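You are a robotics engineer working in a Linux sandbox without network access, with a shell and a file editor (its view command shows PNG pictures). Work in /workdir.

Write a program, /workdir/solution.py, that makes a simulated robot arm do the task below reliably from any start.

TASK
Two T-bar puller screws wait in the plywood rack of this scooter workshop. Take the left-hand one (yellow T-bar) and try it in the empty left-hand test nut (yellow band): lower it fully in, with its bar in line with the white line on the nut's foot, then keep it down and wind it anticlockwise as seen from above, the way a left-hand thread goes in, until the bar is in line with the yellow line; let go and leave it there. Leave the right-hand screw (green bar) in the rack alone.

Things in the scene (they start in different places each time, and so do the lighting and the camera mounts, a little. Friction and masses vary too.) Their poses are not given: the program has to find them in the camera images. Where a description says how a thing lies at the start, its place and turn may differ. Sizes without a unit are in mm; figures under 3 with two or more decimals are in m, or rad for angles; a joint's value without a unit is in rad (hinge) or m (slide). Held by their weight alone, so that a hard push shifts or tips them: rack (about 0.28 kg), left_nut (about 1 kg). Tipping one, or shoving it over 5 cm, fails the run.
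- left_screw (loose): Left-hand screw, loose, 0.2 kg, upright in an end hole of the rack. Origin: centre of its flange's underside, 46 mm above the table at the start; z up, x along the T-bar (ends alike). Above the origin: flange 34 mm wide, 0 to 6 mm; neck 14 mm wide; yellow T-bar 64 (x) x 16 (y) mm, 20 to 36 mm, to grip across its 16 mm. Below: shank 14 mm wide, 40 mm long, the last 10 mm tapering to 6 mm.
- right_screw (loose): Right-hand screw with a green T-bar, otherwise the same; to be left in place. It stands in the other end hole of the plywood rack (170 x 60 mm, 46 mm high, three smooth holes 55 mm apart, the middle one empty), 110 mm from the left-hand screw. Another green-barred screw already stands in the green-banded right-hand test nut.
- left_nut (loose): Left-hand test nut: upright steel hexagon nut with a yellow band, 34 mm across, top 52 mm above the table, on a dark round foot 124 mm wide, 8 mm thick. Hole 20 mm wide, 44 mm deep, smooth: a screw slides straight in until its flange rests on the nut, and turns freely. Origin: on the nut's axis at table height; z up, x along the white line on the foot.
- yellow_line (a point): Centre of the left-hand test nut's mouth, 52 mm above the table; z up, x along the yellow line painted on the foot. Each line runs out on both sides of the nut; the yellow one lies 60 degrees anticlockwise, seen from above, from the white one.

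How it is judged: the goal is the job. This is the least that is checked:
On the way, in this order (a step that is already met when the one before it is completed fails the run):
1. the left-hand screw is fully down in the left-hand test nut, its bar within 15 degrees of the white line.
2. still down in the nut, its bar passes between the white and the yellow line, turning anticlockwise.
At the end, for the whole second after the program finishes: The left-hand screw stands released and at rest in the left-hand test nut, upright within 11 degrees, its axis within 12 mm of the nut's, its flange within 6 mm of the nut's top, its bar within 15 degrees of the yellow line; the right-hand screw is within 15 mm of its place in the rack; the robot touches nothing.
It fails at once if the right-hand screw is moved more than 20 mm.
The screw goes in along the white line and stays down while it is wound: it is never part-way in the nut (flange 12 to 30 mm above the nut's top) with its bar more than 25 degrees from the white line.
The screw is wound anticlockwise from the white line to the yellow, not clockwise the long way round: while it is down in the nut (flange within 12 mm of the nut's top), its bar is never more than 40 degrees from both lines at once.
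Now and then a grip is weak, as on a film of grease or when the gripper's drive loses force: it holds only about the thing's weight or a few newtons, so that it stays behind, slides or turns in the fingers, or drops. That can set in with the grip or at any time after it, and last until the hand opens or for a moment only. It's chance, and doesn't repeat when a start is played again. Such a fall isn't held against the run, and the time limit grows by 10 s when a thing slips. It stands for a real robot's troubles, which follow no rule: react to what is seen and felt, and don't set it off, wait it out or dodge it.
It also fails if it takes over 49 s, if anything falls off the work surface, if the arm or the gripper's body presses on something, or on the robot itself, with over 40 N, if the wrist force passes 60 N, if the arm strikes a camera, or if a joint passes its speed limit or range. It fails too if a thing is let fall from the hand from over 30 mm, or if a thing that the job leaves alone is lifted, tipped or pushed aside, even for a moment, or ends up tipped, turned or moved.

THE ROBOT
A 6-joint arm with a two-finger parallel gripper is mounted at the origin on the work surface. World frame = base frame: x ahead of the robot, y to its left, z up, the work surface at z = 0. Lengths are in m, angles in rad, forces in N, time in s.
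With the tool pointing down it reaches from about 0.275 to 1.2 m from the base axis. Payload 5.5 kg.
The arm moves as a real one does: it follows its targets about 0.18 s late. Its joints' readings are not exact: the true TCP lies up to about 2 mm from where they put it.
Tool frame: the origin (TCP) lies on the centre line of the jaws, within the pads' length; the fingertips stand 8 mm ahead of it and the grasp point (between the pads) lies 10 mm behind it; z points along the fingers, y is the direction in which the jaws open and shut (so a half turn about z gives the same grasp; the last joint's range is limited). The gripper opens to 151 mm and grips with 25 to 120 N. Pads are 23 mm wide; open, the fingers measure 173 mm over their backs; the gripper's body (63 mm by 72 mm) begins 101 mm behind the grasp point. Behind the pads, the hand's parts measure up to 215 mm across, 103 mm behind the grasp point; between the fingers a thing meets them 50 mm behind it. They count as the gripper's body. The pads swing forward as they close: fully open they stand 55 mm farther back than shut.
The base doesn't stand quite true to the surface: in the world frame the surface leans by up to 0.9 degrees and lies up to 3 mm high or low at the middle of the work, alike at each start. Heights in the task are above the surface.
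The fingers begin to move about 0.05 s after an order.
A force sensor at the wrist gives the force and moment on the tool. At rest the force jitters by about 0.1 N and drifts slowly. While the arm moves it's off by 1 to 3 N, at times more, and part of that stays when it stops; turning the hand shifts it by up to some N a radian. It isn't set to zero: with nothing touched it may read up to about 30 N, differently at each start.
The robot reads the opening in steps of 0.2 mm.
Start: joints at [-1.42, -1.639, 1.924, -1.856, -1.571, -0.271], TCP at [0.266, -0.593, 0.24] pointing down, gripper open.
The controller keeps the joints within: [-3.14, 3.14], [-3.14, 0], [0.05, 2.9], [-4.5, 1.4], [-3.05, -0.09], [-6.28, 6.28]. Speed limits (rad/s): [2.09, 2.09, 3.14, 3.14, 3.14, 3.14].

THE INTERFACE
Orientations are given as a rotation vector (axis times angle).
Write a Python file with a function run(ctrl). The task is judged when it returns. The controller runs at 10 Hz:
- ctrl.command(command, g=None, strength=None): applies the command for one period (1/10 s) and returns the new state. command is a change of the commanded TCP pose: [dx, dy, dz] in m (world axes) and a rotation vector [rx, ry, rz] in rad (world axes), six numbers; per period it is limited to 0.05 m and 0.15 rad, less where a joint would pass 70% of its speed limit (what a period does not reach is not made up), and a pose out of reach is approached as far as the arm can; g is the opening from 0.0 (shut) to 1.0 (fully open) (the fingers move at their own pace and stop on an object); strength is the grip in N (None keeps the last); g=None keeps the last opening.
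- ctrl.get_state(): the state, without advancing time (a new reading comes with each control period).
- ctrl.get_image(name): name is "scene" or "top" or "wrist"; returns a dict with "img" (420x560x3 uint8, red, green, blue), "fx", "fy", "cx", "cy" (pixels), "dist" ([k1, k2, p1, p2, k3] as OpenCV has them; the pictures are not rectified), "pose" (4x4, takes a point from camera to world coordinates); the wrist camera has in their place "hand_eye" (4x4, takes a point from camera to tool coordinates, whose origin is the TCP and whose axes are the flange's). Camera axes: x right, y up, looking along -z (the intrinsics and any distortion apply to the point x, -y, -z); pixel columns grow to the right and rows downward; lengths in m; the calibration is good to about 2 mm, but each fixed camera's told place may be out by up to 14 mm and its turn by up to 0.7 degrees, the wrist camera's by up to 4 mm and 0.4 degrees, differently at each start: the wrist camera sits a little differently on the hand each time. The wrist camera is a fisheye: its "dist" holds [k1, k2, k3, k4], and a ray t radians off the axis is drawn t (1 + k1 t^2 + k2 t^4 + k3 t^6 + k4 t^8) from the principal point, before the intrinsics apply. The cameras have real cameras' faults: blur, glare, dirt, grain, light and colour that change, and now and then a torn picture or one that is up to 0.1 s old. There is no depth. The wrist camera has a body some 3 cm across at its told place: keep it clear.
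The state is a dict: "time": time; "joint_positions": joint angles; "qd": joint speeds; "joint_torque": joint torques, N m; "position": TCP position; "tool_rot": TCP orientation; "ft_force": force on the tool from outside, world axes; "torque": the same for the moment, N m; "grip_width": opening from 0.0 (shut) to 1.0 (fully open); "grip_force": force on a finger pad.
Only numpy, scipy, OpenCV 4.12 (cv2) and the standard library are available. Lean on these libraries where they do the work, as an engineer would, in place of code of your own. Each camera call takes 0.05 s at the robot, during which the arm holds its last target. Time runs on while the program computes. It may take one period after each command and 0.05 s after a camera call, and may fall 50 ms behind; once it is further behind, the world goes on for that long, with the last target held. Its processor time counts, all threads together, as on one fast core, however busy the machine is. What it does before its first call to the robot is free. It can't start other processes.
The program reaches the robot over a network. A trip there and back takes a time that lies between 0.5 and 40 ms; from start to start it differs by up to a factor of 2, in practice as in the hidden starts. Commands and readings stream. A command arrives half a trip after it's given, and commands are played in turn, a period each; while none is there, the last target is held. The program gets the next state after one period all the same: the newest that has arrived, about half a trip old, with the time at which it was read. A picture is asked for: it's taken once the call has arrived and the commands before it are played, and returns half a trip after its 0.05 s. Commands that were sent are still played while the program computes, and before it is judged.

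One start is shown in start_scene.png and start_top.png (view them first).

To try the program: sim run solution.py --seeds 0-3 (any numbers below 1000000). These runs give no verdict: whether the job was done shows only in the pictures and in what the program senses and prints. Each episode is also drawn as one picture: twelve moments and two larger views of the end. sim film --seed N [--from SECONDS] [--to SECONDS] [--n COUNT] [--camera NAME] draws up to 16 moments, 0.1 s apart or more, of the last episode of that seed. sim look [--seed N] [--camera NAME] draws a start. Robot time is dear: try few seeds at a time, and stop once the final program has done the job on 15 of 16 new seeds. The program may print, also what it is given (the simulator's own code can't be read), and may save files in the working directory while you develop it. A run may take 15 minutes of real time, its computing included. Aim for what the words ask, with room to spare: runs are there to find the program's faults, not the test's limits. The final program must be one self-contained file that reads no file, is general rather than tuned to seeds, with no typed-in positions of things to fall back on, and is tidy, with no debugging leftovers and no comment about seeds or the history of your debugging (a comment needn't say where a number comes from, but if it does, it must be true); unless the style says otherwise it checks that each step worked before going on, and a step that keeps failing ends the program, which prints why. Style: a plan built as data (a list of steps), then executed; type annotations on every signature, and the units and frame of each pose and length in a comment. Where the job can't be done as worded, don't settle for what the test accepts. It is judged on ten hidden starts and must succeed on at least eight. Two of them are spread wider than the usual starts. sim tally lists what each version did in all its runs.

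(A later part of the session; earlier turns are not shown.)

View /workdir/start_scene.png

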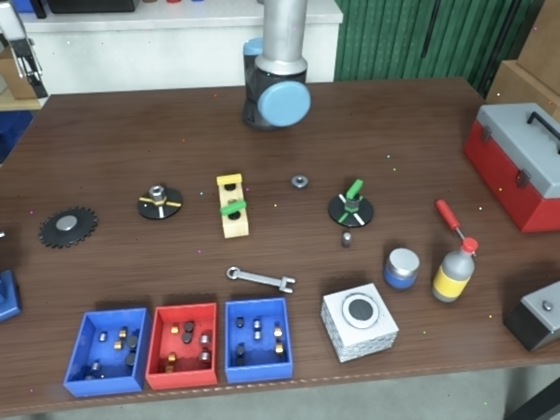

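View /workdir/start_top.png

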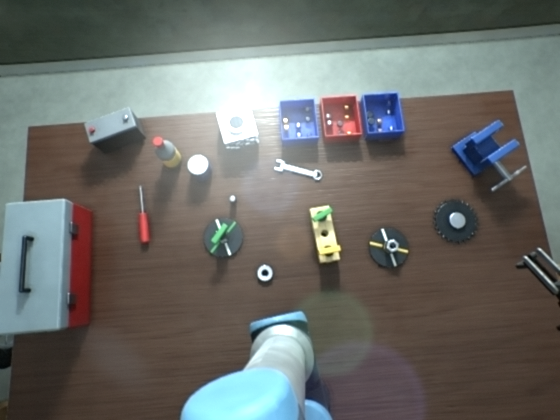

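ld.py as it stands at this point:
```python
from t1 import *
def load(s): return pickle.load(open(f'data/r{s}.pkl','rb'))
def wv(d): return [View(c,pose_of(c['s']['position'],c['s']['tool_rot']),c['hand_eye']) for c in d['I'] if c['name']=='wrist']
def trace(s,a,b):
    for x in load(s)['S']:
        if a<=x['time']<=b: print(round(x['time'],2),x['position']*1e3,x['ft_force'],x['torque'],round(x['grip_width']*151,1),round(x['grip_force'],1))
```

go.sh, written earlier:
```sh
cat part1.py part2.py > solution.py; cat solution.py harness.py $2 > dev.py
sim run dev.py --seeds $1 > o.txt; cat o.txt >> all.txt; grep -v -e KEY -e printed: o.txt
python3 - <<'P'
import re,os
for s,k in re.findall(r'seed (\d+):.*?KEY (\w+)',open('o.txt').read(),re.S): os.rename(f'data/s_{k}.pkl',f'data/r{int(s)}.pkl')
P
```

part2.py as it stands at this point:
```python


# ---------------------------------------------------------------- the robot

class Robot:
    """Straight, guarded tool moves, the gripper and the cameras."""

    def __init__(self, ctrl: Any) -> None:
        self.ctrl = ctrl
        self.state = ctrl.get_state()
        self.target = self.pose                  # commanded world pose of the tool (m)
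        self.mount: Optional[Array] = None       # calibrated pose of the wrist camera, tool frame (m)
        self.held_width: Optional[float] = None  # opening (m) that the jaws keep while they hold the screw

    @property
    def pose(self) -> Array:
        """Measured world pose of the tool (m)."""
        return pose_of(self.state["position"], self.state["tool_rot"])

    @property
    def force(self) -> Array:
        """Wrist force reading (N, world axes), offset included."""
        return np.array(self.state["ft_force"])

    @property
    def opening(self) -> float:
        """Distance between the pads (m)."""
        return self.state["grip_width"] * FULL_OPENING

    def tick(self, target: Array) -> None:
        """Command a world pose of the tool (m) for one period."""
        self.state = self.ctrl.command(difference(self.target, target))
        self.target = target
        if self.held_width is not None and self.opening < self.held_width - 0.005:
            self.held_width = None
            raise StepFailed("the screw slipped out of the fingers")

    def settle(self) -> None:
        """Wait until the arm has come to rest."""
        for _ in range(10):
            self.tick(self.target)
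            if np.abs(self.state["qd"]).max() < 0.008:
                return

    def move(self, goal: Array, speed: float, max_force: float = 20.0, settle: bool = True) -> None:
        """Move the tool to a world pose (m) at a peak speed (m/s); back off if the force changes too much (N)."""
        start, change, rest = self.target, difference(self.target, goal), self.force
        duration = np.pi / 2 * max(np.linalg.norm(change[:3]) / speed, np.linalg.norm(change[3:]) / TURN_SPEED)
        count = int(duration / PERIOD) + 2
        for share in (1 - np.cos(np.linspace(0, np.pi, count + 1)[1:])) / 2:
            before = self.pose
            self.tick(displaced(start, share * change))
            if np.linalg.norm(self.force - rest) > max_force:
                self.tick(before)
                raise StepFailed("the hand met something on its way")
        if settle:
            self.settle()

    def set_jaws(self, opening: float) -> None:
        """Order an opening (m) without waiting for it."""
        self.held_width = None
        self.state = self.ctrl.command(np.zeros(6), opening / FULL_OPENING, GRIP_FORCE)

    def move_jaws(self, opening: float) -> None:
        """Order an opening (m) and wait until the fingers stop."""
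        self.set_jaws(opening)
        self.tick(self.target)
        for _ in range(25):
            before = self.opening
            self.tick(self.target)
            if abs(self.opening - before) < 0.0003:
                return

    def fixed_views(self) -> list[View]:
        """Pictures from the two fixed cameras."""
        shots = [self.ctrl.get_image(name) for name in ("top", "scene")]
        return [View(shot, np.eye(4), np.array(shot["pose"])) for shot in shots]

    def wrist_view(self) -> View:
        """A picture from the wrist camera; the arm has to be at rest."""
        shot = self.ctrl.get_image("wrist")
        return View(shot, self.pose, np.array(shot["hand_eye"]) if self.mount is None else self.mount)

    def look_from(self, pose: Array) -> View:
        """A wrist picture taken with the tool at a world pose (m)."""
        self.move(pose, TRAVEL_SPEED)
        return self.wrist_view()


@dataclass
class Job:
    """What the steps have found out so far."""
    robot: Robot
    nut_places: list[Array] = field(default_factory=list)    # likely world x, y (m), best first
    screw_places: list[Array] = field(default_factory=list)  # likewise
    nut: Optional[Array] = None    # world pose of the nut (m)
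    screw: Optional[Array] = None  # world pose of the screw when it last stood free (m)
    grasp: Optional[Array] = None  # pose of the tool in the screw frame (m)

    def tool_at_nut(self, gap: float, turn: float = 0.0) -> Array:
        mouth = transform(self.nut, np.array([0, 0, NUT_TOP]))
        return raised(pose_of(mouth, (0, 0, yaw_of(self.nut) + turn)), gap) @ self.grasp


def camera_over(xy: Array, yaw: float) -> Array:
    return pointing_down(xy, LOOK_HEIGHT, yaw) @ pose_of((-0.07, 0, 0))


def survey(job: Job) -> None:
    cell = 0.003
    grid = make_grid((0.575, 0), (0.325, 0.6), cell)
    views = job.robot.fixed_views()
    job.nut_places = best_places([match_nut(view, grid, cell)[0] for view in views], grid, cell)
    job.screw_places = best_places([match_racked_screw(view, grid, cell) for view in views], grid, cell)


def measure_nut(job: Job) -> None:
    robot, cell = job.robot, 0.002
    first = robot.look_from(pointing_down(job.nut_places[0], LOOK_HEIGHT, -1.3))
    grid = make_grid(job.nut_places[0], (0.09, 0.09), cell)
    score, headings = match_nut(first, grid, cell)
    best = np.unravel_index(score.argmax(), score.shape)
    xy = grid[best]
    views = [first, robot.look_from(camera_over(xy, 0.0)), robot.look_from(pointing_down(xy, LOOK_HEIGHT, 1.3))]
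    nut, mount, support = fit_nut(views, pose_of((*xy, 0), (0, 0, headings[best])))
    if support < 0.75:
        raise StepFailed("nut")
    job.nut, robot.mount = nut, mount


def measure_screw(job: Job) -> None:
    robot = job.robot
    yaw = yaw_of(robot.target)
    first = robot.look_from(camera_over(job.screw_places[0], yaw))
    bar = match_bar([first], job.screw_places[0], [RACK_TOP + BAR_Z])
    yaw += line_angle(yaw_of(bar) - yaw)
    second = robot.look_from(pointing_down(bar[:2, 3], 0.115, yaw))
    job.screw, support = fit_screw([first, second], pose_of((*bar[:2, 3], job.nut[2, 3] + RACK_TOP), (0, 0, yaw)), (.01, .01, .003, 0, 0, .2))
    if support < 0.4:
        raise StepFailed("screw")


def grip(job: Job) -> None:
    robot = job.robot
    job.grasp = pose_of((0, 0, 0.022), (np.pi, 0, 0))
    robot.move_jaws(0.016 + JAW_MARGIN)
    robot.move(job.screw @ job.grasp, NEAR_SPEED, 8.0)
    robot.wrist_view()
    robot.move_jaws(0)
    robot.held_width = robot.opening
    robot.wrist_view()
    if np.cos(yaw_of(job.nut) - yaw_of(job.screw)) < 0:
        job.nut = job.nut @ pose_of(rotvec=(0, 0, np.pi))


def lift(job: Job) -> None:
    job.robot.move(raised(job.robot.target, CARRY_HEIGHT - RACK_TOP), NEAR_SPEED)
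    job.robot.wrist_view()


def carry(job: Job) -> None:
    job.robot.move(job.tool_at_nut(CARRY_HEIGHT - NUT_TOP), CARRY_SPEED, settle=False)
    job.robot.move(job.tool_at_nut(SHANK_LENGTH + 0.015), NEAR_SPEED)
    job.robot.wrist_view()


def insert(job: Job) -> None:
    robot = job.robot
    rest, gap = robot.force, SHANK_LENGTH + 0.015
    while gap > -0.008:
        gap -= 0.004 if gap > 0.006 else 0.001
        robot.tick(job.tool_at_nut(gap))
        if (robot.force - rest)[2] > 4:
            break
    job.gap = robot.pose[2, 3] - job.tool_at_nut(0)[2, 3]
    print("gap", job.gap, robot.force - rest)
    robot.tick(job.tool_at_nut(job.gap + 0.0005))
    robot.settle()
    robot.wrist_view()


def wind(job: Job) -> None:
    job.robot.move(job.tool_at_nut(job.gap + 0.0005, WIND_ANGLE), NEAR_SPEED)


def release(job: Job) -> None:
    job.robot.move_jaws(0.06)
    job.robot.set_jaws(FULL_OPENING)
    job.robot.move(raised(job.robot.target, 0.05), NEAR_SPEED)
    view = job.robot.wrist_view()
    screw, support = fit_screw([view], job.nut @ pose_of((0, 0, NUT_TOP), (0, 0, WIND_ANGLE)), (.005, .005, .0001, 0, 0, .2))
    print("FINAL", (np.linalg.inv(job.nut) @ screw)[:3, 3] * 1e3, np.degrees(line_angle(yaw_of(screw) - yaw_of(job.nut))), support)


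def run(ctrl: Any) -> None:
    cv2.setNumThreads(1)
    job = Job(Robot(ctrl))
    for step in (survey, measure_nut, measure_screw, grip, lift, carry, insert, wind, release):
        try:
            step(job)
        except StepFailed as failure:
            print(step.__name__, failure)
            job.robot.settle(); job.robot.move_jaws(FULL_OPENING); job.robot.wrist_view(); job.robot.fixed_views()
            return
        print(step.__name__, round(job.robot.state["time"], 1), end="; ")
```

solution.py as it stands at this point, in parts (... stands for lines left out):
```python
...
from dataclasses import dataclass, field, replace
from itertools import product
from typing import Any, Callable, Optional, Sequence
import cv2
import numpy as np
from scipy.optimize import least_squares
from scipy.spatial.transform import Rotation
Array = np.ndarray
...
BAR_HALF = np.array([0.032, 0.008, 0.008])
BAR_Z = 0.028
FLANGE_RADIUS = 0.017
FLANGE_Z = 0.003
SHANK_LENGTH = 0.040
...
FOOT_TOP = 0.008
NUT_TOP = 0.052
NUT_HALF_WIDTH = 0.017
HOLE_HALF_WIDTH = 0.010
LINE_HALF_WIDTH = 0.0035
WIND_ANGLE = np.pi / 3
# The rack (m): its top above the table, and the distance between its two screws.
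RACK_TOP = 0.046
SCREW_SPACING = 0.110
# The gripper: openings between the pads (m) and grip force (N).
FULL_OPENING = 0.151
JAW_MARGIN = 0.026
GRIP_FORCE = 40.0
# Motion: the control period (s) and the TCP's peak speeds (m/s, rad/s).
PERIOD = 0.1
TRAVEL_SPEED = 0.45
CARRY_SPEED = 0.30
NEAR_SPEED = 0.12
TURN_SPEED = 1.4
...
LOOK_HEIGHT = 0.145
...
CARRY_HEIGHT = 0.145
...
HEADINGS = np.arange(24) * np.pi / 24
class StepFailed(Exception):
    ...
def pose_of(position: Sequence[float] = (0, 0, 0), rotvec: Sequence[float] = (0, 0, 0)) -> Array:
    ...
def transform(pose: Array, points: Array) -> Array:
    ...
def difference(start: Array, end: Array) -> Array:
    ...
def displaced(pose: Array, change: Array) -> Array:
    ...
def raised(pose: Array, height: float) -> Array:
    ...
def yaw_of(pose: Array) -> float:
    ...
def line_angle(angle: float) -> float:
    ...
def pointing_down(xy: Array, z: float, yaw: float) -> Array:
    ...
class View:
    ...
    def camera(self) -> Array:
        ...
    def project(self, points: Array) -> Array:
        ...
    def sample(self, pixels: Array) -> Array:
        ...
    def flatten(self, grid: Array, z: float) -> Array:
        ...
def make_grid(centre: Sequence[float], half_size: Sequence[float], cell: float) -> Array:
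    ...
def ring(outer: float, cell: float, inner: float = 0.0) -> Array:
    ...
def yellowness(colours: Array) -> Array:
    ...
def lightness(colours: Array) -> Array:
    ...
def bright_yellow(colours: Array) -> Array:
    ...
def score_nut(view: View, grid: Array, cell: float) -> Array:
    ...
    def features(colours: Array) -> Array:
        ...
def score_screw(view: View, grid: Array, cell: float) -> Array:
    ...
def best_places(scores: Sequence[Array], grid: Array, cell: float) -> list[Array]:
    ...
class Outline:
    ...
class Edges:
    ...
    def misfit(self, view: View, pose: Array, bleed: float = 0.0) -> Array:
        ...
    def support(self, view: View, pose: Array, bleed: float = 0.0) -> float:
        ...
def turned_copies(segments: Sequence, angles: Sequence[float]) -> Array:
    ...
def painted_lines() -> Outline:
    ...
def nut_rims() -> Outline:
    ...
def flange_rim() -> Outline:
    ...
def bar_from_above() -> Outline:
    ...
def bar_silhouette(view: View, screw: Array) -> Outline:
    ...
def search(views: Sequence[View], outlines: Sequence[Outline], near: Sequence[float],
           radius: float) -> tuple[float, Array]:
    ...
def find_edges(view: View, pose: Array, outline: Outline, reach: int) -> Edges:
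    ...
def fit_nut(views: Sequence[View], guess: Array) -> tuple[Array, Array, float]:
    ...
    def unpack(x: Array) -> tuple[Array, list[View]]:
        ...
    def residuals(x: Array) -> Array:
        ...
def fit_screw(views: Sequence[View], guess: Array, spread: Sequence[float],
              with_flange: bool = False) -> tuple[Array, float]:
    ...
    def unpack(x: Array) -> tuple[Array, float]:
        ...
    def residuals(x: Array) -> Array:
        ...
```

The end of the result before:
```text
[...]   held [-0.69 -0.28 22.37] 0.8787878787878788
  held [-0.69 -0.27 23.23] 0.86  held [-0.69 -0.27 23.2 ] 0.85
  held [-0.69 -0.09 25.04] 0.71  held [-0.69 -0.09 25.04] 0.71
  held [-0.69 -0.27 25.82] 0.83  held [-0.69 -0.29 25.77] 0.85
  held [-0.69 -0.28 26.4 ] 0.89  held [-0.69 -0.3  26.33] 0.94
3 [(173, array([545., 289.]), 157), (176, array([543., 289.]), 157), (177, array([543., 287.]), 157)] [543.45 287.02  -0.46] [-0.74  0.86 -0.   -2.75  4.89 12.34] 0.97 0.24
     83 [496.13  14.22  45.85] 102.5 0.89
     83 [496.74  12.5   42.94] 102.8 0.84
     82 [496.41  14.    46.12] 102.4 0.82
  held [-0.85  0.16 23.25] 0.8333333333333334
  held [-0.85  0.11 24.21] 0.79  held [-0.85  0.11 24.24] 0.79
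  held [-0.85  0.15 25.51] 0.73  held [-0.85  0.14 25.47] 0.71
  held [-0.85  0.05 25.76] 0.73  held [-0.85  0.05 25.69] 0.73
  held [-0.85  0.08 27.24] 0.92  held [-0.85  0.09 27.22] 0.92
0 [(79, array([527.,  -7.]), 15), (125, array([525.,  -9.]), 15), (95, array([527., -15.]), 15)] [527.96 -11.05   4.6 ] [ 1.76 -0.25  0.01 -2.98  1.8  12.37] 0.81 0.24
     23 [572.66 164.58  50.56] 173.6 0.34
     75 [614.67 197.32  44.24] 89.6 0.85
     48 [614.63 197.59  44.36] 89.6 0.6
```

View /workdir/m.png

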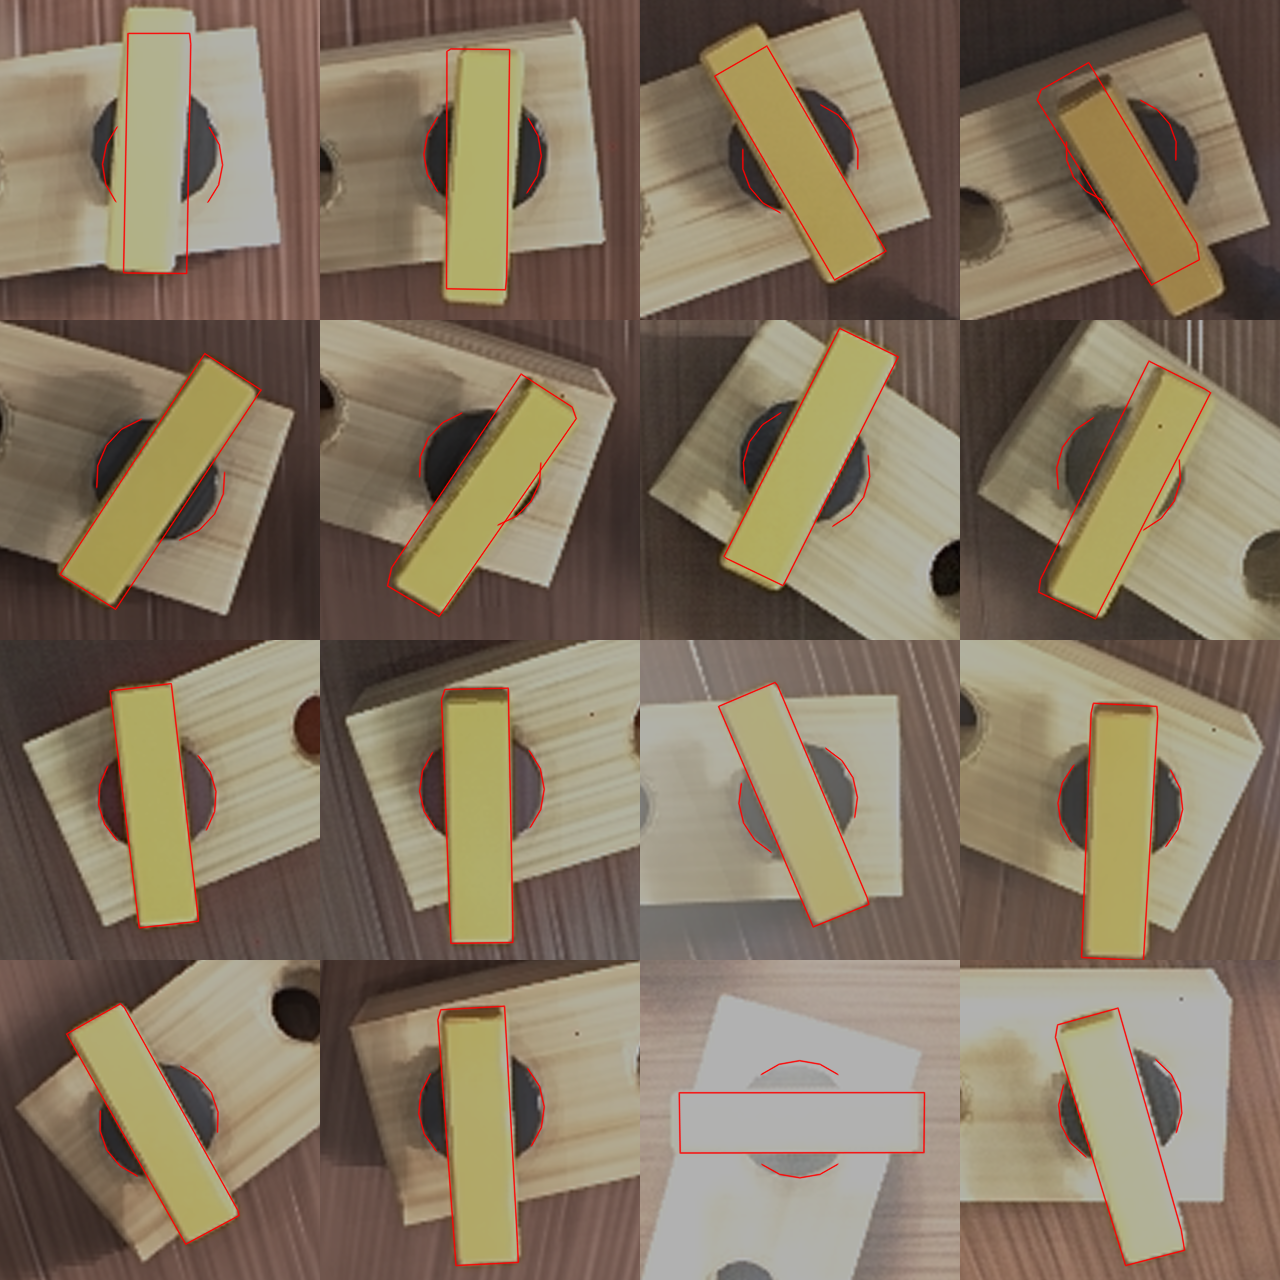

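```bash
cd /workdir; python3 - <<'E'
s=open('part2.py').read()
a=s.index('@dataclass\nclass Job'); head=s[:a]
head=head.replace('''    def set_jaws(''','''    def lower_to_contact(self, expected_z: float, doubt: float) -> None:
        """Go down, yielding sideways, until something bears the load.

        The TCP is expected to stop at a world height (m), or up to `doubt` (m) above it.
        """
        rest = self.force
        while self.target[2, 3] > expected_z - 0.010:
            room = self.target[2, 3] - expected_z - doubt
            speed = np.clip(3 * room, 0.006, 0.03)  # m/s
            push = self.force - rest
            if push[2] > CONTACT_FORCE:
                touch = self.target.copy()
                touch[2, 3] = self.pose[2, 3]
                self.tick(raised(touch, 0.001))  # makes up for the commands still on their way
                self.tick(raised(touch, 0.0003))
                self.tick(self.target)
                return
            give = np.clip(0.0002 * (push[:2] - np.clip(push[:2], -1.5, 1.5)), -0.001, 0.001)  # m
            self.tick(pose_of((*give, -speed * PERIOD)) @ self.target)
        raise StepFailed("the screw met nothing to rest on")

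    def set_jaws(''')
open('head2.py','w').write(head)
E
sed -i 's/^GRIP_FORCE = 40.0/GRIP_FORCE = 40.0\n# Upward force (N) that shows that the screw, which weighs 2 N, has come to rest on something.\nCONTACT_FORCE = 4.0/' part1.py
cat > tail2.py <<'E'
@dataclass
class Job:
    """What the steps have found out so far."""
    robot: Robot
    nut_places: list[Array] = field(default_factory=list)    # likely world x, y (m), best first
    screw_places: list[Array] = field(default_factory=list)  # likewise
    nut: Optional[Array] = None    # world pose of the nut (m)
    screw: Optional[Array] = None  # world pose of the screw when it last stood free (m)
    grasp: Optional[Array] = None  # pose of the tool in the screw frame (m)

    def tool_at_nut(self, gap: float, turn: float = 0.0) -> Array:
        mouth = transform(self.nut, np.array([0, 0, NUT_TOP]))
        return raised(pose_of(mouth, (0, 0, yaw_of(self.nut) + turn)), gap) @ self.grasp


def camera_over(xy: Array, yaw: float) -> Array:
    return pointing_down(xy, LOOK_HEIGHT, yaw) @ pose_of((-0.08, 0, 0))


def survey(job: Job) -> None:
    cell = 0.003
    grid = make_grid((0.575, 0), (0.325, 0.6), cell)
    views = job.robot.fixed_views()
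    job.nut_places = best_places([score_nut(view, grid, cell) for view in views], grid, cell)
    job.screw_places = best_places([score_screw(view, grid, cell) for view in views], grid, cell)


def measure_nut(job: Job) -> None:
    robot, xy = job.robot, job.nut_places[0]
    views = [robot.look_from(p) for p in (pointing_down(xy, LOOK_HEIGHT, -1.3), camera_over(xy, 0.0), pointing_down(xy, LOOK_HEIGHT, 1.3))]
    _, guess = search(views, [painted_lines(), nut_rims()], (*xy, 0), 0.05)
    nut, mount, support = fit_nut(views, guess)
    if support < 0.7:
        raise StepFailed("nut")
    job.nut, robot.mount = nut, mount


def measure_screw(job: Job) -> None:
    robot, xy = job.robot, job.screw_places[0]
    yaw = yaw_of(robot.target)
    first = robot.look_from(camera_over(xy, yaw))
    outlines, near = [bar_from_above(), flange_rim()], (*xy, job.nut[2, 3] + RACK_TOP)
    _, guess = search([first], outlines, near, 0.045)
    yaw += line_angle(yaw_of(guess) - yaw)
    second = robot.look_from(pointing_down(guess[:2, 3], 0.125, yaw))
    _, guess = search([first, second], outlines, near, 0.045)
    job.screw, support = fit_screw([first, second], guess, (.01, .01, .003, 0, 0, .2), True)
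    if np.cos(yaw_of(job.screw) - yaw) < 0:
        job.screw = job.screw @ pose_of(rotvec=(0, 0, np.pi))
    if support < 0.5:
        raise StepFailed("screw")


def witness(job):
    view = job.robot.wrist_view()
    e = find_edges(view, view.carrier @ np.linalg.inv(job.grasp), Outline(np.array([[(-.032, .006, .036), (-.032, -.006, .036)]]), bright_yellow), 20)
    print("<w", round(np.median(e.pixels[:, 1]), 1), round(job.robot.opening * 1e3, 1), round(job.robot.state["grip_force"]), end="> ")


def grip(job: Job) -> None:
    robot = job.robot
    job.grasp = pose_of((0, 0, 0.022), (np.pi, 0, 0))
    robot.move_jaws(0.016 + JAW_MARGIN)
    robot.move(job.screw @ job.grasp, NEAR_SPEED, 8.0)
    robot.move_jaws(0)
    robot.held_width = robot.opening
    witness(job)
    if np.cos(yaw_of(job.nut) - yaw_of(job.screw)) < 0:
        job.nut = job.nut @ pose_of(rotvec=(0, 0, np.pi))


def lift(job: Job) -> None:
    job.robot.move(raised(job.robot.target, 0.015), NEAR_SPEED)
    witness(job)
    job.robot.move(raised(job.robot.target, CARRY_HEIGHT - RACK_TOP - 0.015), CARRY_SPEED, settle=False)
    witness(job)


def carry(job: Job) -> None:
    job.robot.move(job.tool_at_nut(CARRY_HEIGHT - NUT_TOP), CARRY_SPEED, settle=False)
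    job.robot.move(job.tool_at_nut(SHANK_LENGTH + 0.025), NEAR_SPEED)
    witness(job)


def insert(job: Job) -> None:
    robot = job.robot
    robot.lower_to_contact(job.tool_at_nut(0)[2, 3], 0.003)
    job.gap = robot.target[2, 3] - job.tool_at_nut(0)[2, 3]
    print("gap", round(job.gap * 1e3, 1), end=" ")
    witness(job)


def wind(job: Job) -> None:
    job.robot.move(job.tool_at_nut(job.gap, WIND_ANGLE), NEAR_SPEED)
    witness(job)


E
sed -n '/^def release/,$p' part2.py >> tail2.py; cat head2.py tail2.py > part2.py; bash go.sh 0-11 | grep -v drawn
```

```text
seed 0: ran (25.88 s, 0.81 s of it while the program computed)
  peaks (forces smoothed over 0.04 s; joint_speed as a share of its limit): {'wrist_N': 10.12, 'joint_speed': 0.41}
    survey 0.0; [nut [527.7 -10.7   0.9] 15.8 [ 0.9  0.1  0.  -2.9  5.7 12.4] 0.86 ]
    measure_nut 7.9; [screw [614.9 198.   44.8] [ 0.   0.  89.5] 0.69 ]
    measure_screw 10.3; <w 285.8 13.7 41> grip 13.1; <w 285.7 13.7 40> <w 286.1 13.7 40> lift 14.5; <w 285.7 13.7 40> carry 17.1; gap -0.2 <w 286.1 13.7 40> insert 20.8; <w 271.0 13.7 40> wind 22.6; [screw [528.1 -10.   52.9] [ 0.1 -0.  75.6] 0.88 ]
    FINAL [ 0.5  0.7 52. ] 59.70861193241661 0.8833333333333333
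seed 1: ran (27.29 s, 0.86 s of it while the program computed)
  peaks (forces smoothed over 0.04 s; joint_speed as a share of its limit): {'wrist_N': 11.59, 'joint_speed': 0.52}
    survey 0.0; [nut [627.3 223.4  -2.2] 173.7 [ 1.4  3.8 -0.  -2.1  3.9 15. ] 0.97 ]
    measure_nut 8.8; [screw [556.9   6.4  44.7] [ 0.   0.  80.4] 0.88 ]
    measure_screw 11.7; <w 285.9 13.7 41> grip 14.4; <w 286.0 13.7 40> <w 285.9 13.7 40> lift 15.8; <w 285.9 13.7 40> carry 18.6; gap 0.6 <w 285.8 13.7 40> insert 22.2; <w 286.2 13.7 40> wind 24.1; [screw [627.  222.8  49.8] [ 0.3  0.2 53. ] 1.0 ]
    FINAL [-0.6 -0.7 52. ] 59.3058582515915 1.0
seed 2: ran (25.83 s, 0.79 s of it while the program computed)
  peaks (forces smoothed over 0.04 s; joint_speed as a share of its limit): {'wrist_N': 13.71, 'joint_speed': 0.43}
    survey 0.0; [nut [481.5 -90.1  -1.5] 149.5 [ 2.  -0.1 -0.   0.5  5.   7.4] 0.99 ]
    measure_nut 7.5; [screw [ 634.1 -301.8   44.7] [ 0.   0.  96.3] 0.76 ]
    measure_screw 10.7; <w 286.3 13.7 41> grip 13.5; <w 286.3 13.7 40> <w 285.8 13.7 40> lift 14.9; <w 286.5 13.7 40> carry 17.4; gap 1.9 <w 286.4 13.7 40> insert 20.7; <w 286.1 13.7 40> wind 22.6; [screw [482.  -90.2  50.5] [  -0.    -0.2 -150. ] 0.92 ]
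    FINAL [-0.4 -0.  52. ] 60.45978385463528 0.9166666666666666
seed 3: ran (27.8 s, 0.79 s of it while the program computed)
  peaks (forces smoothed over 0.04 s; joint_speed as a share of its limit): {'wrist_N': 11.16, 'joint_speed': 0.47}
    survey 0.0; [nut [543.4 287.   -0.5] 156.5 [-0.6  1.  -0.  -2.4  4.3 13.7] 0.97 ]
    measure_nut 8.9; [screw [496.5  13.9  46.3] [  0.    0.  102.3] 0.86 ]
    measure_screw 12.2; <w 282.9 13.7 41> grip 14.9; <w 283.0 13.7 40> <w 283.0 13.7 40> lift 16.4; <w 282.8 13.7 40> carry 19.0; gap 0.6 <w 282.7 13.7 40> insert 22.6; <w 282.8 13.7 40> wind 24.5; [screw [544.2 287.1  51.5] [  -0.3   -0.2 -143.6] 0.92 ]
    FINAL [-0.3 -0.4 52. ] 59.88375298988405 0.9180327868852459
seed 4: ran (27.13 s, 0.8 s of it while the program computed)
  peaks (forces smoothed over 0.04 s; joint_speed as a share of its limit): {'wrist_N': 14.08, 'joint_speed': 0.43}
    survey 0.0; [nut [483.5  99.7  -4.5] 157.6 [-0.7  1.3 -0.  -1.2  3.8 15.5] 0.97 ]
    measure_nut 8.1; [screw [ 666.2 -196.1   41. ] [ 0.   0.  89.8] 0.85 ]
    measure_screw 11.3; <w 282.3 13.9 41> grip 14.2; <w 282.1 13.9 40> <w 282.2 13.9 40> lift 15.6; <w 280.6 13.9 40> carry 18.6; gap 1.2 <w 280.5 13.9 40> insert 22.0; <w 281.0 13.9 40> wind 23.9; [screw [484.3 100.   47.5] [  -0.1   -0.3 -142.1] 0.95 ]
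    FINAL [-0.4 -0.5 52. ] 60.29900498921423 0.9508196721311475
seed 5: ran (27.01 s, 0.72 s of it while the program computed)
  peaks (forces smoothed over 0.04 s; joint_speed as a share of its limit): {'wrist_N': 8.54, 'joint_speed': 0.43}
    survey 0.0; [nut [ 518.5 -156.6   -2.9] 148.9 [-2.5 -0.3 -0.   0.   1.6  6.5] 0.97 ]
    measure_nut 7.4; [screw [547.  319.6  42.9] [ 0.   0.  72.8] 0.89 ]
    measure_screw 10.6; <w 279.5 13.9 41> grip 13.4; <w 279.5 13.9 40> <w 279.5 13.9 40> lift 14.9; <w 278.7 13.9 40> carry 18.5; gap 1.6 <w 278.6 13.9 40> insert 21.9; <w 279.0 13.9 40> wind 23.8; [screw [ 518.9 -156.5   49.1] [  -0.1   -0.3 -151.3] 0.9 ]
    FINAL [-0.1 -0.1 52. ] 59.76891625111363 0.9
seed 6: ran (28.53 s, 0.85 s of it while the program computed)
  peaks (forces smoothed over 0.04 s; joint_speed as a share of its limit): {'wrist_N': 10.43, 'joint_speed': 0.42}
    survey 0.0; [nut [ 614.3 -262.3    1.1] 168.3 [-0.2  0.   0.  -1.4  4.4 13. ] 0.97 ]
    measure_nut 7.4; [screw [401.6 291.5  47.5] [  0.    0.  100.3] 0.89 ]
    measure_screw 11.3; <w 284.0 13.7 41> grip 14.1; <w 284.1 13.7 40> <w 284.0 13.7 40> lift 15.5; <w 284.0 13.7 40> carry 19.8; gap 0.3 <w 284.0 13.7 40> insert 23.4; <w 285.8 13.7 40> wind 25.3; [screw [ 614.8 -262.    53.1] [  -0.2   -0.2 -131.6] 0.97 ]
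    FINAL [-0.1 -0.3 52. ] 60.00997843629643 0.9666666666666667
seed 7: ran (18.58 s, 0.78 s of it while the program computed)
  peaks (forces smoothed over 0.04 s; joint_speed as a share of its limit): {'wrist_N': 9.2, 'joint_speed': 0.42}
    survey 0.0; [nut [583.6 -84.9  -0.7] 22.2 [-0.1  2.2 -0.  -0.2  5.1 14. ] 0.97 ]
    measure_nut 7.7; [screw [513.2 318.7  45.2] [  0.    0.  116.2] 0.8 ]
    measure_screw 11.4; <w 283.5 13.7 41> grip 14.1; <w 273.6 12.2 40> lift the screw slipped out of the fingers
seed 8: ran (28.16 s, 0.78 s of it while the program computed)
  peaks (forces smoothed over 0.04 s; joint_speed as a share of its limit): {'wrist_N': 9.32, 'joint_speed': 0.47}
    survey 0.0; [nut [480.3 240.    0.4] 171.2 [ 0.3  1.4  0.  -0.6  4.2  8.5] 0.94 ]
    measure_nut 8.6; [screw [645.4 -99.7  44.8] [ 0.   0.  83.8] 0.92 ]
    measure_screw 12.1; <w 284.2 13.7 41> grip 14.8; <w 284.1 13.7 40> <w 284.2 13.7 40> lift 16.3; <w 282.9 13.7 40> carry 19.3; gap -0.2 <w 290.1 13.7 40> insert 23.0; <w 296.6 13.7 40> wind 24.9; [screw [480.6 239.6  52.4] [  -0.3   -0.3 -129. ] 0.9 ]
    FINAL [-0.   0.4 52. ] 59.79941595765239 0.9016393442622951
seed 9: ran (26.34 s, 0.82 s of it while the program computed)
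  peaks (forces smoothed over 0.04 s; joint_speed as a share of its limit): {'wrist_N': 11.11, 'joint_speed': 0.41}
    survey 0.0; [nut [622.1 -27.7  -0.7] 28.8 [-0.3 -0.8 -0.  -0.1  0.1 10.8] 0.99 ]
    measure_nut 7.9; [screw [624.5 152.4  45.6] [  0.    0.  116.8] 0.87 ]
    measure_screw 10.7; <w 281.9 13.7 41> grip 13.5; <w 281.7 13.7 40> <w 281.4 13.7 40> lift 14.9; <w 281.0 13.7 40> carry 17.8; gap 1.3 <w 280.9 13.7 40> insert 21.2; <w 281.4 13.7 40> wind 23.1; [screw [622.3 -27.6  51.3] [ 0.3  0.  88.3] 0.88 ]
    FINAL [-0.   0.1 52. ] 59.49281164289675 0.8833333333333333
seed 10: ran (26.19 s, 0.82 s of it while the program computed)
  peaks (forces smoothed over 0.04 s; joint_speed as a share of its limit): {'wrist_N': 8.39, 'joint_speed': 0.43}
    survey 0.0; [nut [464.  -71.9  -3.1] 23.5 [ 2.2  2.8 -0.  -4.8  2.9 12.1] 0.99 ]
    measure_nut 7.6; [screw [579.1 241.8  41.7] [ 0.   0.  54.6] 0.96 ]
    measure_screw 10.4; <w 286.5 13.9 41> grip 13.3; <w 286.4 13.9 40> <w 286.5 13.9 40> lift 14.7; <w 286.5 13.9 40> carry 17.6; gap 1.0 <w 286.6 13.9 40> insert 21.1; <w 286.9 13.9 40> wind 22.9; [screw [464.1 -72.1  48.9] [ 0.3  0.  83.1] 0.95 ]
    FINAL [-0.3 -0.1 52. ] 59.56455134530778 0.95
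seed 11: ran (31.53 s, 0.85 s of it while the program computed)
  peaks (forces smoothed over 0.04 s; joint_speed as a share of its limit): {'wrist_N': 10.41, 'joint_speed': 0.49}
    survey 0.0; [nut [570.3 342.7  -3.6] 154.4 [ 2.6 -0.4 -0.   1.3  5.  13.2] 0.97 ]
    measure_nut 9.1; [screw [ 370.5 -281.4   44.5] [ 0.   0.  61.9] 0.93 ]
    measure_screw 13.8; <w 287.8 13.9 41> grip 16.6; <w 287.8 13.9 40> <w 287.6 13.9 40> lift 18.1; <w 288.5 13.9 40> carry 22.7; gap -0.0 <w 288.2 13.9 40> insert 26.4; <w 287.5 13.9 40> wind 28.3; [screw [570.3 342.9  48.4] [ 0.1  0.2 34. ] 0.92 ]
    FINAL [-0.2  0.2 52. ] 59.59069146719513 0.9166666666666666
12 run
```

```bash
cd /workdir; python3 - <<'E'
from ld import *
trace(7,13.8,15.6);print();trace(8,22.4,26.5)
O=[]
for s in(0,7,8):
    V=wv(load(s))[5:];V=(V+V[-1:]*6)[:7];V=V[:2]+V[3:]
    O.append(np.hstack([cv2.resize(v.shot['img'][150:310,195:355,::-1],(280,280),interpolation=2) for v in V]))
cv2.imwrite('m.png',np.vstack(O))
# kinematics
S=[x for s in(1,6,11) for x in load(s)['S'][::4]]
def fk(q,p):
    T=pose_of(rotvec=(0,0,np.pi))
    for t,d,a,al in zip(q,(p[0],0,0,p[3],p[4],p[5]),(0,p[1],p[2],0,0,0),np.array([1,0,0,1,-1,0])*np.pi/2): T=T@pose_of((0,0,d),(0,0,t))@pose_of((a,0,0),(al,0,0))
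    return T@pose_of(rotvec=(0,0,p[6]))
p0=np.array([.1807,-.6127,-.57155,.17415,.11985,.35,1.])
r=least_squares(lambda p:np.r_[np.concatenate([difference(fk(x['joint_positions'],p),pose_of(x['position'],x['tool_rot'])) for x in S]),1e-6*(p[0]-p0[0])],p0)
print(r.x.round(5).tolist(),abs(r.fun).max())
E
```

View /workdir/m.png

```text
13.84 [513.25 318.73  67.25] [  1.9  -14.99   1.52] [-0.32 -0.03  0.16] 38.2 0.0
13.94 [513.19 318.73  67.18] [  1.95 -14.88   1.46] [-0.33 -0.02  0.18] 22.3 0.0
14.04 [513.64 318.85  67.62] [  2.46 -14.54   3.9 ] [-0.26 -0.14  0.17] 13.7 40.7
14.14 [513.65 318.85  67.57] [  2.32 -14.54   5.74] [-0.27 -0.07  0.16] 13.7 41.0
14.31 [513.6  318.84  67.66] [  2.76 -14.53   1.58] [-0.24 -0.28  0.17] 13.7 40.5
14.41 [512.93 318.65  68.82] [  2.26 -14.86  -1.46] [-0.33 -0.    0.17] 13.7 39.9
14.51 [512.9  318.66  73.1 ] [  1.91 -14.97  -0.85] [-0.34 -0.01  0.18] 13.2 40.1
14.61 [513.1  318.69  77.87] [  1.84 -14.75  -0.97] [-0.35  0.01  0.16] 12.7 40.3
14.71 [513.2  318.71  80.56] [  1.95 -15.27  -0.21] [-0.34 -0.04  0.17] 12.4 40.4
14.81 [513.15 318.72  81.53] [  2.01 -14.72  -0.33] [-0.31 -0.06  0.17] 12.4 40.4
14.91 [513.07 318.72  81.87] [  2.29 -15.16  -0.1 ] [-0.32 -0.04  0.17] 12.2 40.4
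15.07 [513.01 318.67  82.18] [  2.34 -14.94  -1.11] [-0.32 -0.06  0.17] 12.2 40.4
15.18 [512.92 318.64  84.81] [  2.4  -14.46  -2.14] [-0.32 -0.07  0.17] 11.7 40.5
15.28 [512.87 318.62  93.37] [  2.26 -15.2   -0.12] [-0.33 -0.02  0.17] 0.5 0.0
15.38 [513.28 318.76 107.92] [  2.25 -14.72   2.86] [-0.32 -0.04  0.17] 0.0 0.0
15.47 [513.76 318.9  118.3 ] [  2.18 -14.42   2.26] [-0.32 -0.04  0.17] 0.0 0.0
15.57 [513.54 318.83 122.23] [  1.46 -15.1    1.97] [-0.33 -0.03  0.17] 0.0 0.0

22.42 [480.47 239.98  75.58] [ 0.07  5.52 10.81] [-0.15 -0.14  0.07] 13.7 39.9
22.52 [480.49 239.95  74.99] [ 0.33  5.59 10.86] [-0.14 -0.14  0.07] 13.7 39.9
22.62 [480.5  239.95  74.39] [ 0.23  5.22 11.08] [-0.15 -0.16  0.06] 13.7 39.9
22.72 [480.64 239.98  73.93] [-0.81  4.94 17.44] [-0.24  0.38  0.07] 13.7 40.9
22.82 [481.1  240.03  73.84] [-1.6   4.72 22.39] [-0.22  0.74  0.07] 13.7 41.6
22.92 [480.91 240.07  74.06] [ 0.09  5.11 11.76] [-0.15 -0.2   0.07] 13.7 40.0
23.02 [480.58 239.98  74.14] [ 0.12  5.15 11.13] [-0.16 -0.15  0.06] 13.7 39.9
23.19 [480.53 239.97  74.12] [ 0.13  5.22 11.26] [-0.14 -0.16  0.06] 13.7 39.9
23.29 [480.53 239.97  74.11] [ 0.04  5.47 10.93] [-0.14 -0.15  0.07] 13.7 39.9
23.39 [480.46 239.98  74.04] [ 0.22  5.13 11.05] [-0.13 -0.16  0.07] 13.7 39.9
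23.49 [480.53 239.97  74.11] [ 0.41  5.07 10.97] [-0.12 -0.16  0.07] 13.7 39.9
23.59 [480.52 239.97  74.1 ] [-0.52  5.29 11.83] [-0.1  -0.17  0.06] 13.7 39.9
23.69 [480.48 239.98  74.08] [-0.36  5.39 11.13] [-0.09 -0.18  0.07] 13.7 39.9
23.79 [480.5  239.97  74.08] [ 0.78  5.33 11.38] [-0.07 -0.19  0.07] 13.7 39.9
23.89 [480.51 239.97  74.08] [-0.71  3.82 11.01] [-0.04 -0.21  0.07] 13.7 39.9
23.99 [480.54 239.98  74.11] [-1.26  3.76 11.44] [-0.01 -0.21  0.07] 13.7 39.9
24.09 [480.53 239.94  74.11] [-1.2   3.85 11.55] [ 0.01 -0.21  0.07] 13.7 40.0
24.19 [480.54 239.96  74.12] [-1.66  3.89 11.12] [ 0.04 -0.22  0.07] 13.7 40.0
24.29 [480.52 239.97  74.1 ] [-0.8   3.7  11.37] [ 0.06 -0.2   0.07] 13.7 40.0
24.39 [480.55 239.99  74.12] [-1.79  3.49 11.32] [ 0.07 -0.2   0.07] 13.7 40.0
24.49 [480.52 239.96  74.09] [-1.26  3.58 11.56] [ 0.09 -0.21  0.06] 13.7 40.0
24.59 [480.52 239.98  74.11] [-1.3   3.3  11.18] [ 0.09 -0.21  0.06] 13.7 40.0
24.69 [480.55 240.    74.11] [-1.17  3.45 11.3 ] [ 0.09 -0.2   0.05] 13.7 40.0
24.79 [480.51 239.96  74.09] [-1.32  3.3  11.33] [ 0.1  -0.19  0.06] 13.7 40.0
24.89 [480.52 239.97  74.1 ] [-1.15  3.26 10.93] [ 0.1  -0.2   0.06] 13.7 40.0
25.07 [480.52 239.98  74.1 ] [-1.19  3.04 11.84] [ 0.02 -0.22  0.07] 16.4 0.3
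25.17 [480.6  239.99  74.18] [-1.18  3.26 12.48] [ 0.06 -0.21  0.06] 32.0 0.0
25.27 [480.64 239.98  74.22] [-1.33  3.45 12.48] [ 0.06 -0.21  0.07] 48.2 0.0
25.37 [480.6  239.98  74.19] [-1.22  3.37 12.56] [ 0.06 -0.21  0.06] 59.8 0.0
25.47 [480.64 239.99  74.21] [-1.22  3.32 12.51] [ 0.06 -0.21  0.07] 60.1 0.0
25.57 [480.63 239.98  74.2 ] [-1.26  3.22 12.57] [ 0.06 -0.2   0.07] 62.6 0.0
25.67 [480.6  239.96  74.23] [-1.28  3.32 12.63] [ 0.06 -0.2   0.06] 78.2 0.0
25.77 [480.53 239.94  74.98] [-1.09  3.29 11.88] [ 0.07 -0.2   0.06] 94.4 0.0
25.87 [480.49 239.97  77.79] [-1.26  3.   12.28] [ 0.06 -0.18  0.06] 110.3 0.0
25.97 [480.52 239.96  83.21] [-1.5   3.33 12.6 ] [ 0.05 -0.19  0.06] 126.2 0.0
26.07 [480.58 239.94  90.86] [-1.01  3.4  12.  ] [ 0.05 -0.21  0.05] 140.3 0.0
26.17 [480.7  240.    99.74] [-1.53  3.74 13.13] [ 0.06 -0.2   0.06] 150.5 0.0
26.27 [480.75 240.02 108.49] [-1.35  3.23 12.  ] [ 0.07 -0.2   0.06] 151.0 0.0
26.37 [480.86 240.02 115.84] [-0.87  3.58 12.41] [ 0.06 -0.2   0.06] 151.0 0.0
26.47 [480.86 240.03 120.68] [-1.25  3.27 12.78] [ 0.06 -0.2   0.07] 151.0 0.0
[0.181, -0.613, -0.571, 0.174, 0.12, 0.39176, -1.5708] 2.9999998238733337e-10
```

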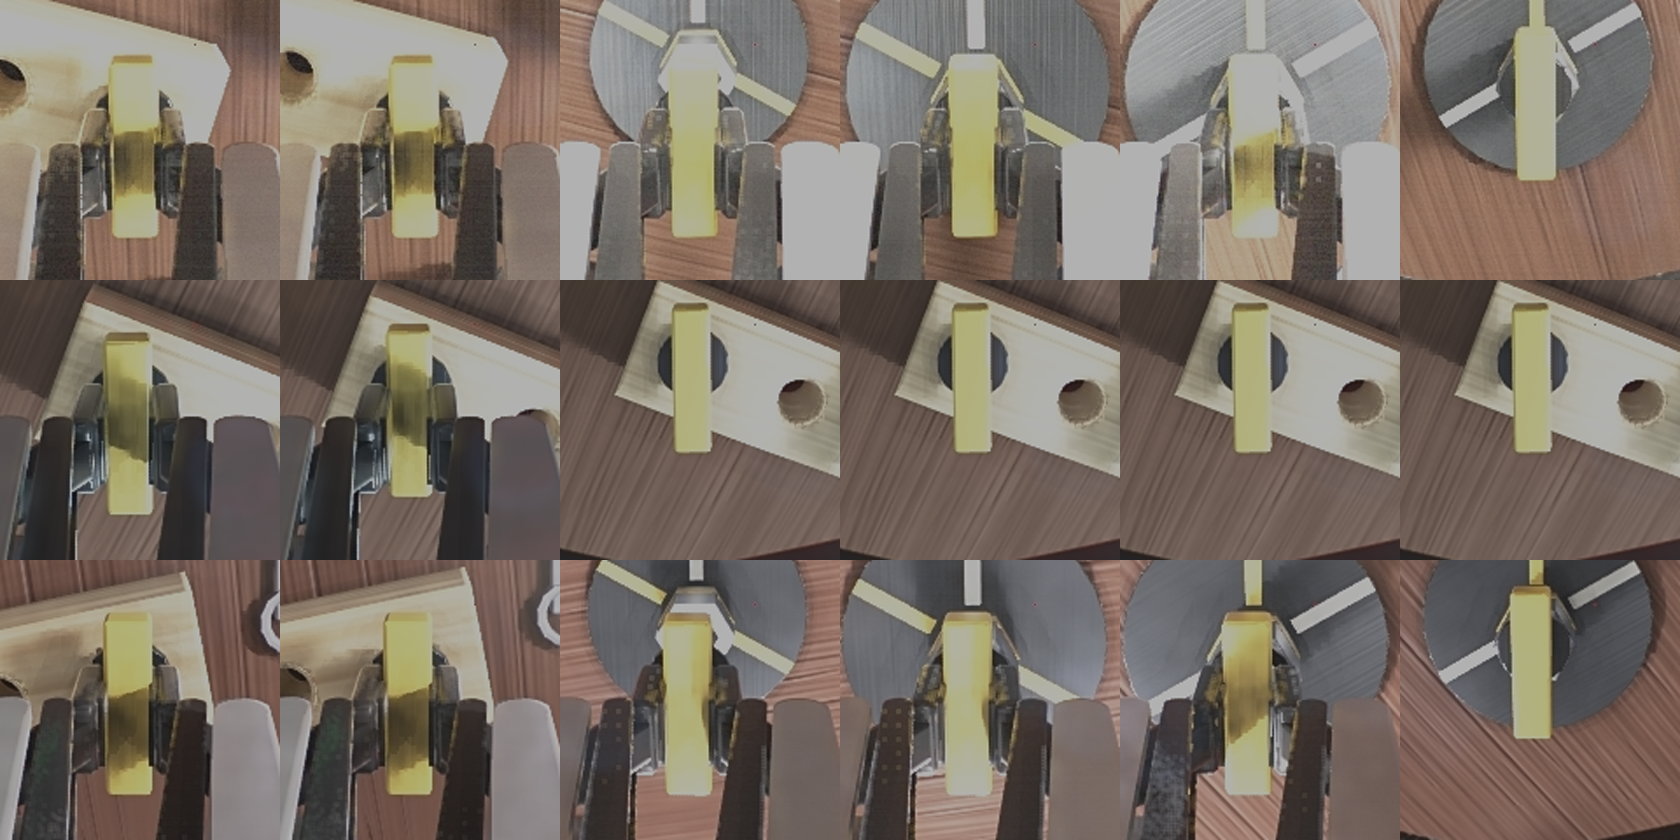

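```bash
cd /workdir; cat > x.py <<'E'
def carry(job):
    r=job.robot; goal=job.tool_at_nut(CARRY_HEIGHT - NUT_TOP); D=np.linalg.norm(goal[:2,3]-r.target[:2,3])
    global _inject
    def _inject(s,g): return .25 if .45*D<np.linalg.norm(goal[:2,3]-r.pose[:2,3])<.7*D else g
    mid=(goal[:2,3]+r.target[:2,3])/2
    r.move(goal,CARRY_SPEED)
    def _inject(s,g): return g
    r.set_jaws(FULL_OPENING)
    for d in(-.05,.05): r.look_from(pointing_down(mid+(0,d),.17,0))
    raise StepFailed('dropped')
E
bash go.sh 12-15 x.py | grep -v drawn; python3 - <<'E'
from ld import *
import shutil
O=[]
for s in range(12,16): shutil.copy(f'data/r{s}.pkl',f'data/r9{s}.pkl'); O.append(cv2.resize(wv(load(s))[-2].shot['img'][:340,:,::-1],None,fx=1.5,fy=1.5,interpolation=2))
cv2.imwrite('m.png',np.vstack([np.hstack(O[:2]),np.hstack(O[2:])]))
E
```

View /workdir/m.png

```text
seed 12: ran (23.38 s, 0.78 s of it while the program computed)
  peaks (forces smoothed over 0.04 s; joint_speed as a share of its limit): {'wrist_N': 9.68, 'joint_speed': 0.46}
    survey 0.0; [nut [629.2  36.    0.2] 153.6 [-1.4  0.8  0.  -3.4  2.9  9. ] 0.98 ]
    measure_nut 8.2; [screw [586.4 171.2  46.5] [ 0.   0.  84.7] 0.87 ]
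    measure_screw 10.4; <w 281.8 13.7 41> grip 13.1; <w 281.7 13.7 40> <w 281.5 13.7 40> lift 14.6; carry dropped
seed 13: ran (23.82 s, 0.77 s of it while the program computed)
  peaks (forces smoothed over 0.04 s; joint_speed as a share of its limit): {'wrist_N': 8.48, 'joint_speed': 0.46}
    survey 0.0; [nut [502.4 -73.5   1.1] 145.9 [-0.2 -1.4  0.   0.7  0.5  9.3] 0.97 ]
    measure_nut 7.7; [screw [668.1 248.8  45.8] [ 0.   0.  91.2] 0.87 ]
    measure_screw 10.5; <w 282.6 13.4 41> grip 13.2; <w 282.1 13.4 41> <w 281.7 13.4 41> lift 14.6; carry dropped
seed 14: ran (25.26 s, 0.76 s of it while the program computed)
  peaks (forces smoothed over 0.04 s; joint_speed as a share of its limit): {'wrist_N': 9.42, 'joint_speed': 0.47}
    survey 0.0; [nut [578.6 190.4  -1.2] 14.9 [ 1.3 -0.2 -0.  -2.8  2.5 11.1] 0.97 ]
    measure_nut 8.5; [screw [529.9 -66.6  45. ] [  0.    0.  114.7] 0.89 ]
    measure_screw 12.0; <w 285.4 13.7 41> grip 14.7; <w 285.5 13.7 40> <w 285.2 13.7 40> lift 16.1; carry dropped
seed 15: ran (22.99 s, 0.8 s of it while the program computed)
  peaks (forces smoothed over 0.04 s; joint_speed as a share of its limit): {'wrist_N': 9.48, 'joint_speed': 0.56}
    survey 0.0; [nut [587.8 177.8   0.4] 169.2 [-1.1  4.3  0.  -3.   7.1 12.5] 0.97 ]
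    measure_nut 8.6; [screw [ 532.4 -130.5   46.3] [ 0.   0.  74.8] 0.88 ]
    measure_screw 11.8; <w 283.6 13.7 41> grip 14.5; <w 283.6 13.7 40> <w 283.8 13.7 40> lift 16.0; carry dropped
4 run
```

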